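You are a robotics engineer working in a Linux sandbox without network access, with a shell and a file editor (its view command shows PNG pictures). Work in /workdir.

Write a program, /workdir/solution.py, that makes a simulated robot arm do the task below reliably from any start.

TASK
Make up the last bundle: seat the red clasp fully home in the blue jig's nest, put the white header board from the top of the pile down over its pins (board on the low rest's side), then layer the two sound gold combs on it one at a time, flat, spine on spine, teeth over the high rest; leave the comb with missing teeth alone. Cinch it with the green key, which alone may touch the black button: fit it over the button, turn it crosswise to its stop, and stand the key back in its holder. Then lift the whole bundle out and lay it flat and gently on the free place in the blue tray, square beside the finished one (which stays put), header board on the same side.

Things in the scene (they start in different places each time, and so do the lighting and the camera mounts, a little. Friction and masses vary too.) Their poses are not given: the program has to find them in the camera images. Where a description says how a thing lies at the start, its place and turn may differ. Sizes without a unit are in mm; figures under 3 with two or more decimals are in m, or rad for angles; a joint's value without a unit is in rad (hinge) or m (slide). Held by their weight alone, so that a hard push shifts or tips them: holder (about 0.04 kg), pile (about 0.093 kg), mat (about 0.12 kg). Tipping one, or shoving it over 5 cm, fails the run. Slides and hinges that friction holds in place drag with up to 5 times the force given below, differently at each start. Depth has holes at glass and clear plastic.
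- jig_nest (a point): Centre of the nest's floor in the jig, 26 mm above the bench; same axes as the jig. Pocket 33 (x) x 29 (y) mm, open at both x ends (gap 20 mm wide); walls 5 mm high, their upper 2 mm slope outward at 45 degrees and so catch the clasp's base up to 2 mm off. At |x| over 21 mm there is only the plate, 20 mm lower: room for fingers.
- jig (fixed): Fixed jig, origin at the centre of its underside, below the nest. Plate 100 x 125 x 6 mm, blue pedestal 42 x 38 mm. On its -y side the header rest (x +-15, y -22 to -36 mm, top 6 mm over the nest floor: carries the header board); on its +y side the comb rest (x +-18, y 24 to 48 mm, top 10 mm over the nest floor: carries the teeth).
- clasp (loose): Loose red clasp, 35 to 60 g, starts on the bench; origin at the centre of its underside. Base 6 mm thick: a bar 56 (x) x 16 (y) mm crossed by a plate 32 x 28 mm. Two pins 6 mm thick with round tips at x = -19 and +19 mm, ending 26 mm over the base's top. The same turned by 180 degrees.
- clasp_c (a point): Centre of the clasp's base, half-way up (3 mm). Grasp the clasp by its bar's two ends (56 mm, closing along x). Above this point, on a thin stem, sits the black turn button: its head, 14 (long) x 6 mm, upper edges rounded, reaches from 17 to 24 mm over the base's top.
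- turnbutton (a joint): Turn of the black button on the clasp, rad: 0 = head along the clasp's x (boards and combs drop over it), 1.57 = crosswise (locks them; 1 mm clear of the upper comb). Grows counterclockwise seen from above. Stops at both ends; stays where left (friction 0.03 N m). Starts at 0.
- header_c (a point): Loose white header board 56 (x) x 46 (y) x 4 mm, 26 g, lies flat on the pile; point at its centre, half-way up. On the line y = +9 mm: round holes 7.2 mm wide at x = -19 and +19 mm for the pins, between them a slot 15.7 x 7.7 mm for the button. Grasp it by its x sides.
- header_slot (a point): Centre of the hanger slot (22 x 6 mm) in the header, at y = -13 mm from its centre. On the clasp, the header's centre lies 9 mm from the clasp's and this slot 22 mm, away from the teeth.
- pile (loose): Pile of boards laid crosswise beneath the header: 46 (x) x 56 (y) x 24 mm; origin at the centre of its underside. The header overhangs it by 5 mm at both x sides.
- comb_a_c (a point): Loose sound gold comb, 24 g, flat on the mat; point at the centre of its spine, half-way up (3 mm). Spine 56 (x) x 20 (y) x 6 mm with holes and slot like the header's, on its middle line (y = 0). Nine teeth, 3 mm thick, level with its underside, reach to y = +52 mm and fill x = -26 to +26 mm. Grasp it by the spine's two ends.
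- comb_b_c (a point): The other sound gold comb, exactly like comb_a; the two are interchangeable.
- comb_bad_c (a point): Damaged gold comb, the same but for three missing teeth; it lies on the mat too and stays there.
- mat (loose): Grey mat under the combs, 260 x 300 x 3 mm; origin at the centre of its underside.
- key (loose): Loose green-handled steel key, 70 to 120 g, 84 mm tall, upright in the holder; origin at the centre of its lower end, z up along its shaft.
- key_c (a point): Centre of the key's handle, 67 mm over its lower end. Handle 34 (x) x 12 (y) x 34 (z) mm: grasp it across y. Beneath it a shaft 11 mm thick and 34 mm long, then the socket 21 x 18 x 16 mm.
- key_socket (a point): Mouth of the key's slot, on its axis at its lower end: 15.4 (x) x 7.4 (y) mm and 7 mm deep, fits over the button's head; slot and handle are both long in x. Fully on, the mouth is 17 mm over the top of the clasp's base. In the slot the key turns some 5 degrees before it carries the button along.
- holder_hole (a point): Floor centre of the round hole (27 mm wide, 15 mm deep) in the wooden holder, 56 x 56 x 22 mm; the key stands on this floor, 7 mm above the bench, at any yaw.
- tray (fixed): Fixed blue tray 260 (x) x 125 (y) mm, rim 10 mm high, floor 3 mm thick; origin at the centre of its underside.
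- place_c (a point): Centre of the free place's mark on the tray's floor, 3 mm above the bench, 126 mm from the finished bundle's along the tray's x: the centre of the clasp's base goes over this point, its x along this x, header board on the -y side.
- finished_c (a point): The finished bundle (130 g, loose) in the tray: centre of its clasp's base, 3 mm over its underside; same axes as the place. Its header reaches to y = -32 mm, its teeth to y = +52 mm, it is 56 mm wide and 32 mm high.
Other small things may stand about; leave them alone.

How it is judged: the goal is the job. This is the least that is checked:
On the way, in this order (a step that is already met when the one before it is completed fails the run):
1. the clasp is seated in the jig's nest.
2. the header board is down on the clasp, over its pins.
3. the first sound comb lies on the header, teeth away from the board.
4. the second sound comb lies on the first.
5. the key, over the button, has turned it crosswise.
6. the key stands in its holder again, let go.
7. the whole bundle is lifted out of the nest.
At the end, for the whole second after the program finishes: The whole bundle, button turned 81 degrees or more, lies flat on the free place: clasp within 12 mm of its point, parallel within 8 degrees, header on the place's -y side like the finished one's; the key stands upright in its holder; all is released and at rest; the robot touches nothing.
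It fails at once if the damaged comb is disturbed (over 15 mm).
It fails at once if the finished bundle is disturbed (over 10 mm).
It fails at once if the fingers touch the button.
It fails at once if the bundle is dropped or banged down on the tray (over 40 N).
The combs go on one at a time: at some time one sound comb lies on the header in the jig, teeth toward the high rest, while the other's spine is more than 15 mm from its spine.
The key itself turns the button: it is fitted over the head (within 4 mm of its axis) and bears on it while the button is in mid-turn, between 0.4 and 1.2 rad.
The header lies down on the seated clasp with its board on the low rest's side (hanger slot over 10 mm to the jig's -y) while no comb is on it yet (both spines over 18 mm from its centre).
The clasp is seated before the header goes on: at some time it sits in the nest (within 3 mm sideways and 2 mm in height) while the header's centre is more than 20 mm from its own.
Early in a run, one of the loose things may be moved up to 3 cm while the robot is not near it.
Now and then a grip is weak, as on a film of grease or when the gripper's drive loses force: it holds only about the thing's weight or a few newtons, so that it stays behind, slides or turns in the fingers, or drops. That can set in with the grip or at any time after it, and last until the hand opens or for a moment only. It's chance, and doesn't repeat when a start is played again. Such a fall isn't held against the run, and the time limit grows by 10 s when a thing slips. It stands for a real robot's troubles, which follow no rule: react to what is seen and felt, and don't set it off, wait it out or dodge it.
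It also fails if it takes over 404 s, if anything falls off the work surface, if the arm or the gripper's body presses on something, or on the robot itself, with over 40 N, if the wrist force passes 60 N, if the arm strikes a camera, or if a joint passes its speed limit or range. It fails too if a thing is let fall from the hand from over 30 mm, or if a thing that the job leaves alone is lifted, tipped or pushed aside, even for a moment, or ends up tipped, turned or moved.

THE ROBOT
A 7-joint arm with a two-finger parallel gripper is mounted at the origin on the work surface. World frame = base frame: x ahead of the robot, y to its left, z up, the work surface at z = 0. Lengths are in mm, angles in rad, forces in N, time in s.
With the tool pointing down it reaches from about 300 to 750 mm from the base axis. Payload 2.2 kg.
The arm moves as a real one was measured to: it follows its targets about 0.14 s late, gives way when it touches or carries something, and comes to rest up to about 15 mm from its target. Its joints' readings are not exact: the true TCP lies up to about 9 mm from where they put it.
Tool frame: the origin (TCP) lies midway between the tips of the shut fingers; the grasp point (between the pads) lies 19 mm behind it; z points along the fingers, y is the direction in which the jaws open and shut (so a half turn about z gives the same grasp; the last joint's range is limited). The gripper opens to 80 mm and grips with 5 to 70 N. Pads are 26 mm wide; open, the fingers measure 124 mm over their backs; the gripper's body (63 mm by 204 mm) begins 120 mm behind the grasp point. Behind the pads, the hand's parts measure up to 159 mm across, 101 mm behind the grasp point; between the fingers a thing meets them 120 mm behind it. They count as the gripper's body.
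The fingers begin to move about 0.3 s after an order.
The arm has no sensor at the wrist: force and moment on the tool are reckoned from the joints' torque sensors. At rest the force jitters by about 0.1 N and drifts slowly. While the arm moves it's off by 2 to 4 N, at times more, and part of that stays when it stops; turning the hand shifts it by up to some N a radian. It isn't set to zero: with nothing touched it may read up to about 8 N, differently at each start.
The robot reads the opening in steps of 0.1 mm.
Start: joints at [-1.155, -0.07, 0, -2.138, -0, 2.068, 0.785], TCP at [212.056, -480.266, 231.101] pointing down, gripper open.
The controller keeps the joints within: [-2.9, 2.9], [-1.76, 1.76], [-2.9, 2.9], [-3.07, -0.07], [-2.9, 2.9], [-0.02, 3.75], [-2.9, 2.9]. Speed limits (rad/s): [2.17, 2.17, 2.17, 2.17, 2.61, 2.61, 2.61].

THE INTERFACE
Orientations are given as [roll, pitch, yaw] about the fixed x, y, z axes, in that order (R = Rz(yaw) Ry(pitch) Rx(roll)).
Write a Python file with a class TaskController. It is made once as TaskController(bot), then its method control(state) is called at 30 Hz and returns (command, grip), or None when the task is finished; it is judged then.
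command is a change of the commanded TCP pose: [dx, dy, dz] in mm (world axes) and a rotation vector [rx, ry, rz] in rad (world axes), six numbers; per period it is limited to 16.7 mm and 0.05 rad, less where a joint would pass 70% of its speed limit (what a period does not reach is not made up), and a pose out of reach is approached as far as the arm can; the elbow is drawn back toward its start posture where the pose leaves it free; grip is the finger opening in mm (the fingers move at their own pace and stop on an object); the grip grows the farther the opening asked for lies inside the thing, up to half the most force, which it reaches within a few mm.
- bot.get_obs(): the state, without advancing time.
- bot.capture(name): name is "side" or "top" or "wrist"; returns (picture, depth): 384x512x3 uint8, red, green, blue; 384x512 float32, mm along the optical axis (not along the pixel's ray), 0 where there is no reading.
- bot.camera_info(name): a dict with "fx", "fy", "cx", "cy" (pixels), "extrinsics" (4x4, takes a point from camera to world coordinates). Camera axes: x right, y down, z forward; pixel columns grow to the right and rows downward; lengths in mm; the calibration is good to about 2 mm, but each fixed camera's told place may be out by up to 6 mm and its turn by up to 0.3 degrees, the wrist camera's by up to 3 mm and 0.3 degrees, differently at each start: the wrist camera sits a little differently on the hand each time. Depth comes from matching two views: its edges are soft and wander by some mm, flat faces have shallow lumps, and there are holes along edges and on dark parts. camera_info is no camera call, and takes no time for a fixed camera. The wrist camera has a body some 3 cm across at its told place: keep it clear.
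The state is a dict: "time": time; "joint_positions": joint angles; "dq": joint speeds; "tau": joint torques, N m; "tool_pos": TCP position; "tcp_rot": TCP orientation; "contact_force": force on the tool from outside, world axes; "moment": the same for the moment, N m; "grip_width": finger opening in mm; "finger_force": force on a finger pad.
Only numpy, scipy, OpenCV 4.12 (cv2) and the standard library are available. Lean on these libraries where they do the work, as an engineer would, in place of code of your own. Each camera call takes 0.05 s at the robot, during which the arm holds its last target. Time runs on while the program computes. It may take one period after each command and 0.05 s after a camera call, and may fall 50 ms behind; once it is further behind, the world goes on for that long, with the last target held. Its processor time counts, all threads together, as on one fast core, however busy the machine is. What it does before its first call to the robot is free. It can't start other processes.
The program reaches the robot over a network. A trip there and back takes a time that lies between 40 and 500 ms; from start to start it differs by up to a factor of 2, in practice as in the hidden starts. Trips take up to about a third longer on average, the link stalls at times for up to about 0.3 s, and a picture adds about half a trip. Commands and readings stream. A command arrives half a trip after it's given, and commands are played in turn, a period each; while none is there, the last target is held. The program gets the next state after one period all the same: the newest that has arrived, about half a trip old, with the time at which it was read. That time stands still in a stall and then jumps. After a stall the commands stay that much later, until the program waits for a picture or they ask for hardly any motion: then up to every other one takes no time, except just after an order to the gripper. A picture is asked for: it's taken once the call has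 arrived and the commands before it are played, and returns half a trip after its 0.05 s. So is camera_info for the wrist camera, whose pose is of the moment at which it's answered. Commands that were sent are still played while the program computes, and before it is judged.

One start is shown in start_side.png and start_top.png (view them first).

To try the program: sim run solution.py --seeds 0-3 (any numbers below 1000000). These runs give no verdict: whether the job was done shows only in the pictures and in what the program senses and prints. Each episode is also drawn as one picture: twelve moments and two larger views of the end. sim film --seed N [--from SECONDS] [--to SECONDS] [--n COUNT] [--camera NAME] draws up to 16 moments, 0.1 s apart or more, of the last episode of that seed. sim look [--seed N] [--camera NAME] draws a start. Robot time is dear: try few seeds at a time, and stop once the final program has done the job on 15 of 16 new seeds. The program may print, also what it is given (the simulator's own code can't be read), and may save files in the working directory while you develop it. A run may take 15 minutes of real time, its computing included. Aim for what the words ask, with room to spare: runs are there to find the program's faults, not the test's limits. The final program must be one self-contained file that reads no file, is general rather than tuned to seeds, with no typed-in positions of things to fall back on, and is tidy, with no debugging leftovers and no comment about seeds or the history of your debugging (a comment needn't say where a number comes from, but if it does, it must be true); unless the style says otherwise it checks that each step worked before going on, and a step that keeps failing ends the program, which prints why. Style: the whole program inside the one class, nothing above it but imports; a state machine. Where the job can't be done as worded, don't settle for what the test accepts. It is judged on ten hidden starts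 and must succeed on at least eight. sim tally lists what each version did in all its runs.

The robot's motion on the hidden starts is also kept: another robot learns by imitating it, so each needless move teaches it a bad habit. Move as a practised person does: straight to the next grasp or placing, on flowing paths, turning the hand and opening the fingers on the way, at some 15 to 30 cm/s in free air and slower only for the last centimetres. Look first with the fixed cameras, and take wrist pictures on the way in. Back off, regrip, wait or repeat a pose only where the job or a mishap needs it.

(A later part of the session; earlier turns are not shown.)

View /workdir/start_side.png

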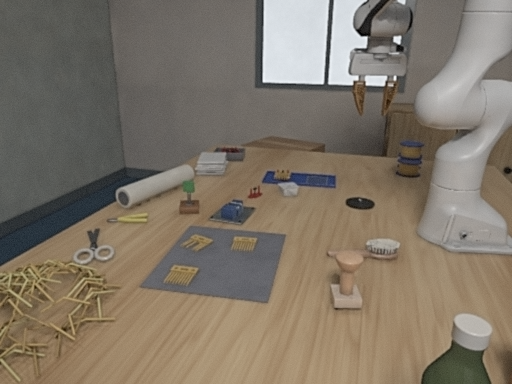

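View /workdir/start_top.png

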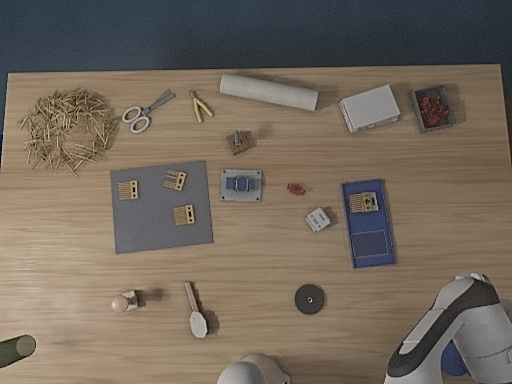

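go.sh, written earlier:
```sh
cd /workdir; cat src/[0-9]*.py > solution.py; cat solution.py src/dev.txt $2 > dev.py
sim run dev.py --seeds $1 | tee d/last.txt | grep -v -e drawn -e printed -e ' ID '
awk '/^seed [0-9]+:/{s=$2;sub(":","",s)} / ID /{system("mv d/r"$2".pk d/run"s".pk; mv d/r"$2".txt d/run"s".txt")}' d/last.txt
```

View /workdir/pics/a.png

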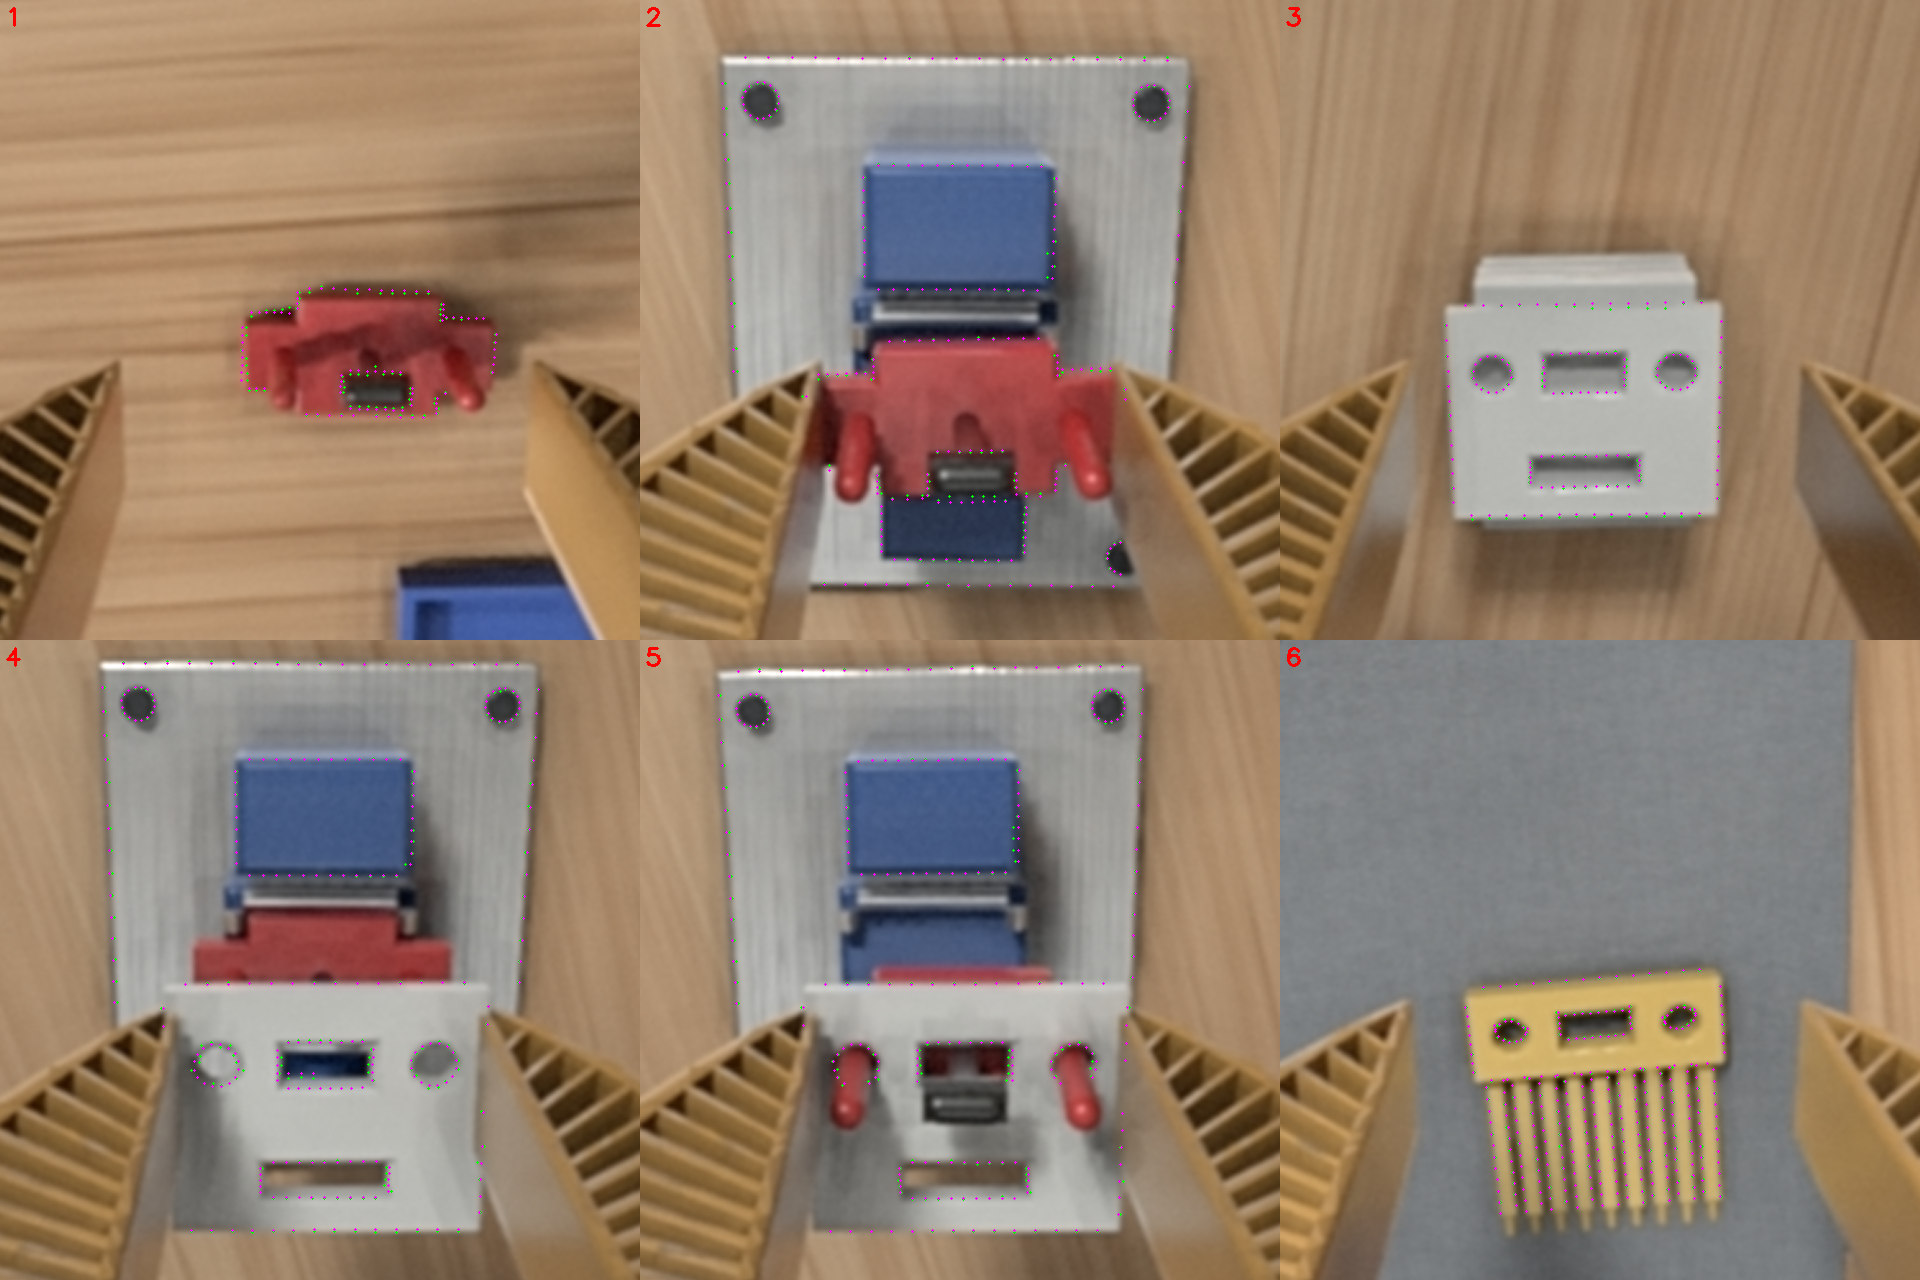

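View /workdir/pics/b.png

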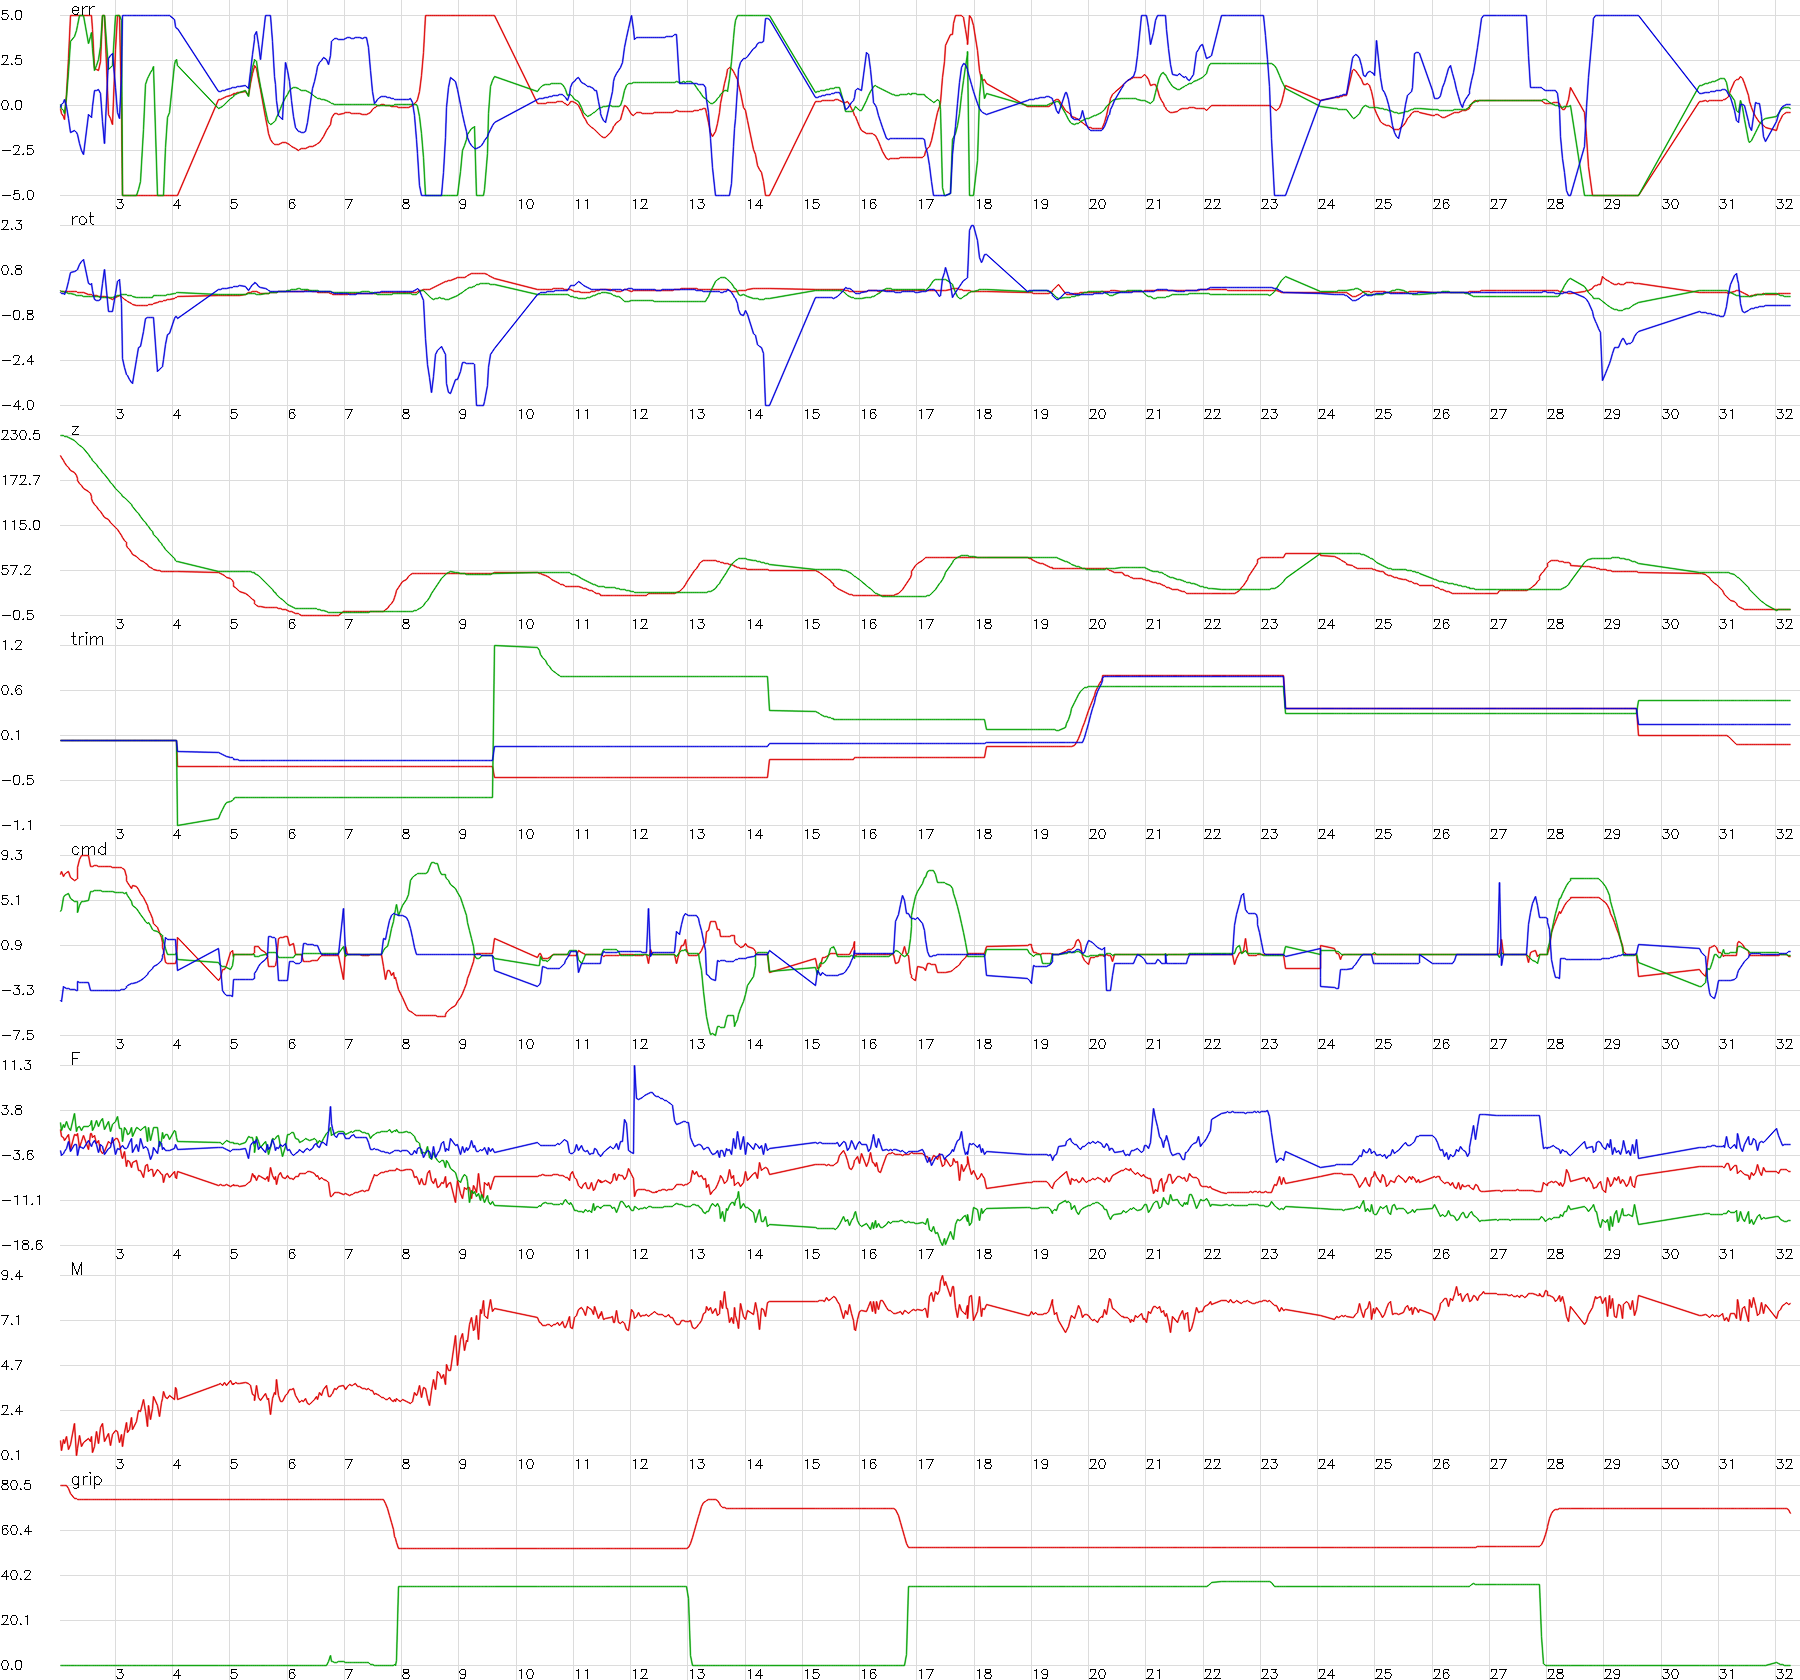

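```bash
cd /workdir; cat > idd.py <<'E'
from vt2 import *
from scipy.optimize import least_squares
from scipy.ndimage import gaussian_filter1d as gf
src=open('idf.py').read();L=312.3;exec(src[src.index('def sim'):src.index('l,p=pickle')])
sets=[]
for f in ('exp2_321','exp2_303'):
    l,p=pickle.load(open(f'd/{f}.pk','rb'));sets.append(([x[0] for x in l],sim(l,.75,np.array([0,1,1,1,1,1,0]),0)))
l,p=pickle.load(open('d/exp1.pk','rb'));c=np.array([x[1] for x in l]);d=np.diff(c,axis=0,prepend=c[:1]);l=[(x[0],np.r_[e[:3],0,0,e[3]]) for x,e in zip(l,d)][:830]
sets.append(([x[0] for x in l],sim(l,.75,np.array([0,1,1,1,1,1,0]),0)))
for n in sys.argv[1:]:
    D=load(n)['L'];sets.append(([x[0] for x in D],np.array([x[4] for x in D])))
W=[];S=np.r_[[.001]*3,1,1,1][:,None]
def elbow(q):
    r=.326;a=q[1]+.255;J=np.zeros((3,7));J[0,0]=r*np.sin(a);J[0,2]=.0825;J[1,1]=r;return J
for st,Q in sets:
    t=np.array([x['time'] for x in st]);q=np.array([x['joint_positions'] for x in st]);v=np.array([x['dq'] for x in st])
    cuts=np.r_[0,np.where(np.diff(t)>.4)[0]+1,len(t)]
    for a,b in zip(cuts[:-1],cuts[1:]):
        if b-a<35:continue
        tt,ix=np.unique(t[a:b],return_index=True);g=np.arange(tt[0],tt[-1],1/30);from scipy.interpolate import CubicHermiteSpline as H
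        qq=H(tt,q[a:b][ix],v[a:b][ix])(g);vv=np.stack([np.interp(g,tt,v[a:b][ix][:,j]) for j in range(7)],1);aa=np.gradient(gf(vv,1,axis=0),axis=0)*30
        for i in range(3,len(g)-17,15):
            s=slice(i,i+15)
            if abs(aa[s,:4]).max()<.25:continue
            k0=a+np.interp(g[i],tt,ix);J=np.array([fk(x,100)[1]*S for x in qq[s]]);Jw=np.array([fk(x,50)[1][:3]/1000 for x in qq[s]]);Je=np.array([elbow(x) for x in qq[s]])
            K=np.diag(TC.JOINT_SPRING)+np.einsum('nki,k,nkj->nij',J,TC.HAND_SPRING,J);V=vv[s];A=aa[s];JJ=lambda J,X:np.einsum('nki,nkj,nj->ni',J,J,X)
            Y=np.stack([JJ(Jw,A),JJ(Je,A),A*[1,1,1,1,0,0,0],A*[0,0,0,0,1,1,1],JJ(J[:,:3],V),JJ(J[:,3:],V)]+[V*e for e in np.eye(7)],-1)
            rest=TC.FRICTION_BIAS+1.92*J[:,2]+np.array([1.14,1.55,.68,1.28,.88,.35,.4])*np.sign(V);M=(abs(V)>.02)/np.sqrt(np.einsum('nii->ni',K)/100)
            ds=np.arange(6,22,.1);ka=np.arange(max(a-2,0),b);Qs=gf(Q[ka],.7,axis=0,mode='nearest')
            Z=np.array([(np.einsum('nij,nj->ni',K,np.stack([np.interp(k0+np.arange(15)-d,ka,Qs[:,j]) for j in range(7)],1)-qq[s])-rest)*M for d in ds])
            W.append(((Y*M[...,None]).reshape(-1,13),Z.reshape(len(ds),-1)))
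print(len(W))
for x in (np.r_[4,5,.3,.1,37,2,4,6,5,5,3,2,1],np.r_[4,5,.3,.1,10,1,2,3,2,2,1,1,.5]):
  for it in range(300):
    ks=[np.argmin(((Z-Y@x)**2).sum(1)) for Y,Z in W];e=np.array([np.sqrt(((Z[k]-Y@x)**2).mean()) for (Y,Z),k in zip(W,ks)]);w=1/(e+.05);A=[];B=[]
    for (Y,Z),k,ww in zip(W,ks,w):
        u=Z[min(k+1,len(Z)-1)]-Z[max(k-1,0)];u/=np.linalg.norm(u)+1e-9;A.append((Y-np.outer(u,u@Y))*ww);B.append((Z[k]-u*(u@Z[k]))*ww)
    x=x+.3*(np.linalg.lstsq(np.vstack(A),np.concatenate(B),rcond=None)[0]-x)
  print(x,np.percentile(e,[25,50,75]),np.median(ds[ks])/30)
E
python3 idd.py 0
```

```text
107
[ 3.39  7.81  0.21  0.04 28.3   1.8   4.78  7.23  5.72  6.79  2.24  1.23  0.99] [0.05 0.09 0.15] 0.4533333333333324
[ 3.39  7.81  0.21  0.04 28.28  1.8   4.77  7.22  5.72  6.79  2.24  1.23  0.99] [0.05 0.09 0.15] 0.4533333333333324
```

```bash
cd /workdir; python3 - <<'E'
from ed import *
rep('''    def sync_model(self):''','''    def dynamics(self, flange, velocity):
        """The joint torques that damping and inertia take up as the model's velocity changes to the given one."""
        jacobian = np.vstack([flange[:3] / 1000, flange[3:]])
        damping = np.diag(self.JOINT_DAMPING) + jacobian.T @ np.diag(self.HAND_DAMPING) @ jacobian
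        inertia = np.diag(self.JOINT_INERTIA) + self.HAND_MASS * jacobian[:3].T @ jacobian[:3]
        return damping @ velocity + inertia @ (velocity - self.velocity) * self.RATE

    def sync_model(self):''')
rep('''    SAG_FORCE = 1.92
''','''    JOINT_DAMPING, HAND_DAMPING = np.array([4.8, 7.2, 5.7, 6.8, 2.2, 1.2, 1.0]), np.repeat([28.0, 1.8], 3)
    JOINT_INERTIA, HAND_MASS = np.array([0.4, 1.0, 0.26, 0.2, 0.02, 0.02, 0.04]), 3.3
    SAG_FORCE = 1.92
''')
rep('''        self.goals.append(self.shifted(self.hand_pose(self.aim), self.trim))
''','''        self.smoothed[0] += 0.42 * (np.r_[self.aim, self.trim] - self.smoothed[0])
        self.smoothed[1] += 0.42 * (self.smoothed[0] - self.smoothed[1])
        self.goals.append(self.shifted(self.hand_pose(self.smoothed[1, :5]), self.smoothed[1, 5:]))
''')
rep('''        commanded, commanded_tcp''','''        load, self.velocity = load + self.dynamics(flange, advance * self.RATE), advance * self.RATE
        commanded, commanded_tcp''')
rep('''        self.aim[:3] = hand[:3, 3]
''','''        self.aim[:3] = hand[:3, 3]
        self.smoothed[:] = np.r_[self.aim, self.difference(self.goals[-1], self.hand_pose(self.aim))]
        self.velocity = np.zeros(7)
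''')
rep('''        self.trips, self.lag = [], 0.55''','''        self.smoothed, self.velocity = np.tile(np.r_[self.aim, self.trim], (2, 1)), np.zeros(7)
        self.trips, self.lag = [], 0.45             # lag: from giving a command to reading its effect''')
rep("0.04, 0.7) + 0.22","0.04, 0.7) + 0.13")
rep("maxlen=int(self.lag * self.RATE))","maxlen=int(self.lag * self.RATE) + 3)")
rep("return max(0.2, np.sqrt(length / 150), length / self.SPEED + 0.15, np.sqrt(turn / 1.2), turn / self.TURN_SPEED)",
"""cruise = max(length / self.SPEED, turn / self.TURN_SPEED)
        return cruise + self.RAMP * np.clip(cruise / 0.1, 0.1, 1) ** 0.2""")
rep("SPEED, TURN_SPEED = 235.0, 1.03                 # means over a stroke in free air","SPEED, TURN_SPEED, RAMP = 290.0, 1.36, 0.6      # top speeds in free air, and the time to gain them")
rep('''        grid = np.linspace(0, 1, 201)
        ease = np.cumsum(np.sin(np.pi / 2 * np.clip(np.minimum(grid, 1 - grid) / 0.36, 0, 1)))
        return self.aim + sum(np.outer(np.interp((times - start) / span, grid, ease / ease[-1]), delta)
                              for delta, start, span in strokes)
''','''        path = np.tile(self.aim, (len(times), 1))
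        for delta, start, span in strokes:
            ramp = np.minimum(times - start, start + span - times) / min(self.RAMP, span / 2)
            progress = np.cumsum(np.sin(np.pi / 2 * np.clip(ramp, 0, 1)) ** 1.5)
            path += np.outer(progress / progress[-1], delta)
        return path
''')
rep("self.wrist_angle(self.aim)) / 1.25)","self.wrist_angle(self.aim)) / 1.6 + self.RAMP)")
rep("cross, sink = max(0.3, self.duration(across)), 0.45 + abs(down[2]) / 110","cross, sink = self.duration(across), 0.65 + abs(down[2]) / 130")
rep("312.3, 2.82","312.3, 2.85")
rep("grip_at=(0, -3, -0.7)","grip_at=(0, -3, 0.1)")
rep('state["grip_width"] < self.step.width - 5','state["grip_width"] < self.grip + 1.5')
rep("if height > goal[2] + 2.2:","if height > goal[2] + 2 + max(0, -self.held[2, 3]):")
rep('''yaw, period):
        """The hand yaws, equal''','''yaw, period, spare=0.0):
        """The hand yaws, equal''')
rep("y])) < self.WRIST_RANGE]","y])) < self.WRIST_RANGE + spare]")
rep("def placing_yaws(self, target, grip_yaw):","def placing_yaws(self, target, grip_yaw, spare=0.0):")
rep("grip_yaw, self.step.period)","grip_yaw, self.step.period, spare)")
rep("self.placing_yaws(target, grip_yaw), key","self.placing_yaws(target, grip_yaw, 0.3), key")
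E
python3 offsim.py; bash go.sh 0; cat d/run0.txt; python3 show.py 0; python3 tr.py 0 2 45
```

View /workdir/pics/a.png

View /workdir/pics/b.png

```text
clasp [4.2  3.13 0.5  0.49 0.14]
jig [1.97 0.96 1.01 0.39 0.28]
header [1.66 0.6  0.21 0.23 0.27]
jig [1.36 1.23 0.39 0.15 0.15]
first comb [2.84 0.19 0.46 0.46 0.64]
jig [1.96 1.01 1.1  0.62 0.47]
0.0027028952146831314
seed 0: ran (75.86 s, 2.42 s of it while the program computed)
  peaks (forces smoothed over 0.04 s; joint_speed as a share of its limit): {'wrist_N': 15.96, 'joint_speed': 0.52}
    second comb: it stopped 13 mm short of its seat; trying again.
    second comb: it stopped 13 mm short of its seat; trying again.
    Stopping at the key: not seen.
1 run
0.0 == clasp survey w 80.5
0.2 == clasp approach w 80.5
4.8    fit 1 clasp 0.74 [ 633.9 -182.9    4.8    0.     0.    84.9] d [ 1.4  0.9  4.8 -0.   0.   0.7] inhand [-5.5  7.9 51. ] dq 0.009
4.8 == clasp grasp w 74.0
7.0    lower [-1.2  0.4 21.7  0.1  0.  -0. ] [ 0.7 -0.1  4.2 -0.  -0.  -0.1] over lowest 4.2 dF [-2.3  3.5  3. ] trim [ 0.  -0.7 -0.1] lag 0.51
7.7 == clasp carry w 73.8
10.5    fit 2 jig 0.96 [428.4  74.3   1.4  -0.   -0.  -16.6] d [ 0.8  0.8  1.4 -0.  -0.  -0.6] inhand [-5.6 -3.7 52. ] dq 0.031
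10.5    fit 2 clasp 0.82 [432.3  78.7  53.   -0.3   0.3 164.4] d [-1.   0.5  0.8  0.2 -0.2  0.5] inhand [-0.2 -1.1  0.5] dq 0.031
10.5 == clasp insert w 52.4
12.5    lower [-0.2  0.5  9.8  0.1 -0.   0.1] [-0.   0.1  3.8  0.  -0.1  0. ] over lowest 3.8 dF [-4.3  0.6 11.1] trim [-0.2  0.7 -0. ] lag 0.47
12.5 == clasp release w 52.4
13.0 == header approach w 52.4
15.4    fit 3 header 0.93 [466.1 -86.9  26.5  -0.1   0.   10.7] d [-0.5  1.   2.5 -0.1  0.   1.2] inhand [-6.2 -4.5 31.9] dq 0.004
15.4 == header grasp w 70.0
17.2 == header carry w 68.9
19.4    fit 4 jig 0.99 [429.3  74.3   1.6   0.1  -0.  -16.6] d [-0.   0.3  0.1  0.1 -0.   0. ] inhand [ 1.8 -0.1 74.7] dq 0.013
19.4    fit 4 header 0.84 [429.5  75.2  75.8  -0.5   0.2 -16.3] d [-0.2  0.3 -0.4 -0.5  0.2  0.2] inhand [ 2.9 -0.2  0.6] dq 0.013
19.4 == header insert w 52.4
22.6    lower [-0.5 -0.2  0.3  0.  -0.  -0.1] [ 0.5 -0.   3.8 -0.  -0.2  0. ] over lowest 3.8 dF [-3.5  0.2  6.9] trim [0.2 0.3 0.1] lag 0.43
22.6 == header release w 52.4
23.0 == first comb approach w 52.4
26.1    fit 5 comb 0.99 [581.2 271.    6.2   0.    0.  176.9] d [-0.1  0.1  3.2 -0.  -0.  -0.4] inhand [-8.7 -1.7 49.4] dq 0.003
26.1 == first comb grasp w 70.0
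28.0 == first comb carry w 70.0
32.2    fit 6 jig 0.86 [431.2  80.    1.7   0.1  -0.2 -16.5] d [ 1.9  5.7  0.2 -0.  -0.2  0.1] inhand [-6.1  0.9 74.8] dq 0.008
32.2    fit 6 comb 0.90 [429.6  73.2  75.9  -0.2  -0.1 -16.5] d [-0.4 -0.4 -0.2 -0.1  0.1  0. ] inhand [1.  0.3 0.7] dq 0.008
32.2 == first comb insert w 52.6
35.1    lower [ 0.2  0.2  0.2 -0.  -0.1 -0.2] [ 0.2 -0.7  3.6  0.1 -0.2 -0.1] over lowest 3.6 dF [-2.3  0.   4. ] trim [-0.3 -1.   0.2] lag 0.47
35.1 == first comb release w 52.7
35.6 == second comb approach w 52.7
38.6    fit 7 comb 0.96 [ 512.1  421.9    6.     0.1   -0.  -170. ] d [-0.6 -1.   3.  -0.1  0.   0.6] inhand [-1.7  1.5 49.7] dq 0.002
38.6 == second comb grasp w 70.0
42.5 == second comb carry w 69.9
46.7    fit 8 jig 0.86 [431.4  79.9   1.6   0.1  -0.4 -16.6] d [ 0.2 -0.1 -0.2  0.  -0.1 -0.1] inhand [-1.2 -4.8 74.6] dq 0.009
46.7    fit 8 comb 0.65 [427.9  85.3  73.3   0.5   0.5 -15.1] d [-0.   1.5 -2.6  0.3 -0.2  0.9] inhand [-5.3  0.4  2.9] dq 0.009
46.7 == second comb insert w 52.3
50.3    lower [-0.3  0.3 -0.1  0.1 -0.1 -0.1] [ 4.3  2.2 15.   0.4 -1.1 -0.1] over lowest 16.4 dF [-1.7 -1.   9.5] trim [-0.6  1.3  0. ] lag 0.45
50.3 == second comb carry w 52.4
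52.0    fit 9 jig 0.86 [431.4  79.8   2.    0.2  -0.5 -16.6] d [ 0.1 -0.2  0.5 -0.  -0.1 -0. ] inhand [-5.3  0.6 78.2] dq 0.003
52.0    fit 9 comb 0.66 [431.8  79.7  78.2   0.3   0.2 -16.8] d [-0.2 -0.6  0.9  0.2 -0.  -0.1] inhand [-4.7  0.4  2.1] dq 0.003
52.0 == second comb insert w 52.3
54.7    lower [-0.4 -0.   0.1  0.1 -0.1 -0.2] [ 1.5 -3.7 15.   0.1 -0.3 -0.1] over lowest 16.4 dF [-7.1 -1.6 15.8] trim [ 0.5 -1.7  0. ] lag 0.46
54.7 == second comb carry w 52.4
56.3    fit 10 jig 0.88 [431.5  79.7   2.    0.2  -0.6 -16.6] d [ 0.  -0.  -0.  -0.  -0.1  0.1] inhand [-9.   3.3 77.8] dq 0.004
56.3    fit 10 comb 0.66 [433.7  76.   77.4   0.3  -0.1 -16.3] d [ 0.4  0.2 -0.4  0.2 -0.3  0.5] inhand [-5.   0.1  2.5] dq 0.004
56.3 == second comb insert w 52.3
59.1    lower [-0.2 -0.3 -0.   0.  -0.1 -0.1] [-0.4 -4.6  1.7 -0.1  0.  -0. ] over lowest 1.7 dF [-5.   2.4  6. ] trim [ 0.8 -3.2  0. ] lag 0.45
59.1 == second comb release w 52.4
59.6 == key approach w 52.4
62.5    fit 11 key 0.90 [568.9  60.2   9.8  -0.1  -0.1 164.7] d [2.3 2.2 2.8 0.1 0.1 0.3] inhand [ -4.2   2.9 111.4] dq 0.002
62.5    fit 11 holder 0.40 [579.4  46.4   2.6   0.    0.   46.7] d [ 3.8 -3.2 -0.2 -0.   0.  -6.8] inhand [  9.3  13.8 118.6] dq 0.002
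62.5 == key grasp w 36.0
64.5 == key carry w 36.0
66.8    fit 12 jig 0.86 [428.1  77.9   2.7   0.3  -0.5 -16.7] d [-3.3 -1.8  0.7  0.1  0.1 -0.1] inhand [ -4.6   1.9 123.1] dq 0.008
66.8    fit 12 key 0.79 [431.8  77.6  74.    0.3  -0.2 165. ] d [-0.8 -0.9 -0.1 -0.4  0.4  1.5] inhand [-0.7  1.  51.8] dq 0.008
66.8 == key insert w 10.1
68.9    lower [ 0.3 -0.1  6.7  0.1  0.1  0.1] [-0.2  0.2  2.3  0.  -0.2 -0. ] over lowest 2.3 dF [-2.9 -1.   5.7] trim [-0.3  0.6  0.6] lag 0.47
68.9 == key turn w 10.1
71.8 == key carry w 10.2
74.2    fit 13 holder 0.39 [575.6  43.3   2.5   0.    0.   52.5] d [-3.8 -3.1 -0.   0.  -0.   5.8] inhand [-5.3 -0.9 97.2] dq 0.006
74.2    fit 13 key 0.91 [ 578.2   47.2   48.1    0.7    0.2 -105.4] d [-0.4  0.4  0.1  0.1 -0.4 -1.6] inhand [-0.4  0.5 51.6] dq 0.006
74.2 == key done w 10.1
mount [  76.1   -8.3 -183.9]
```

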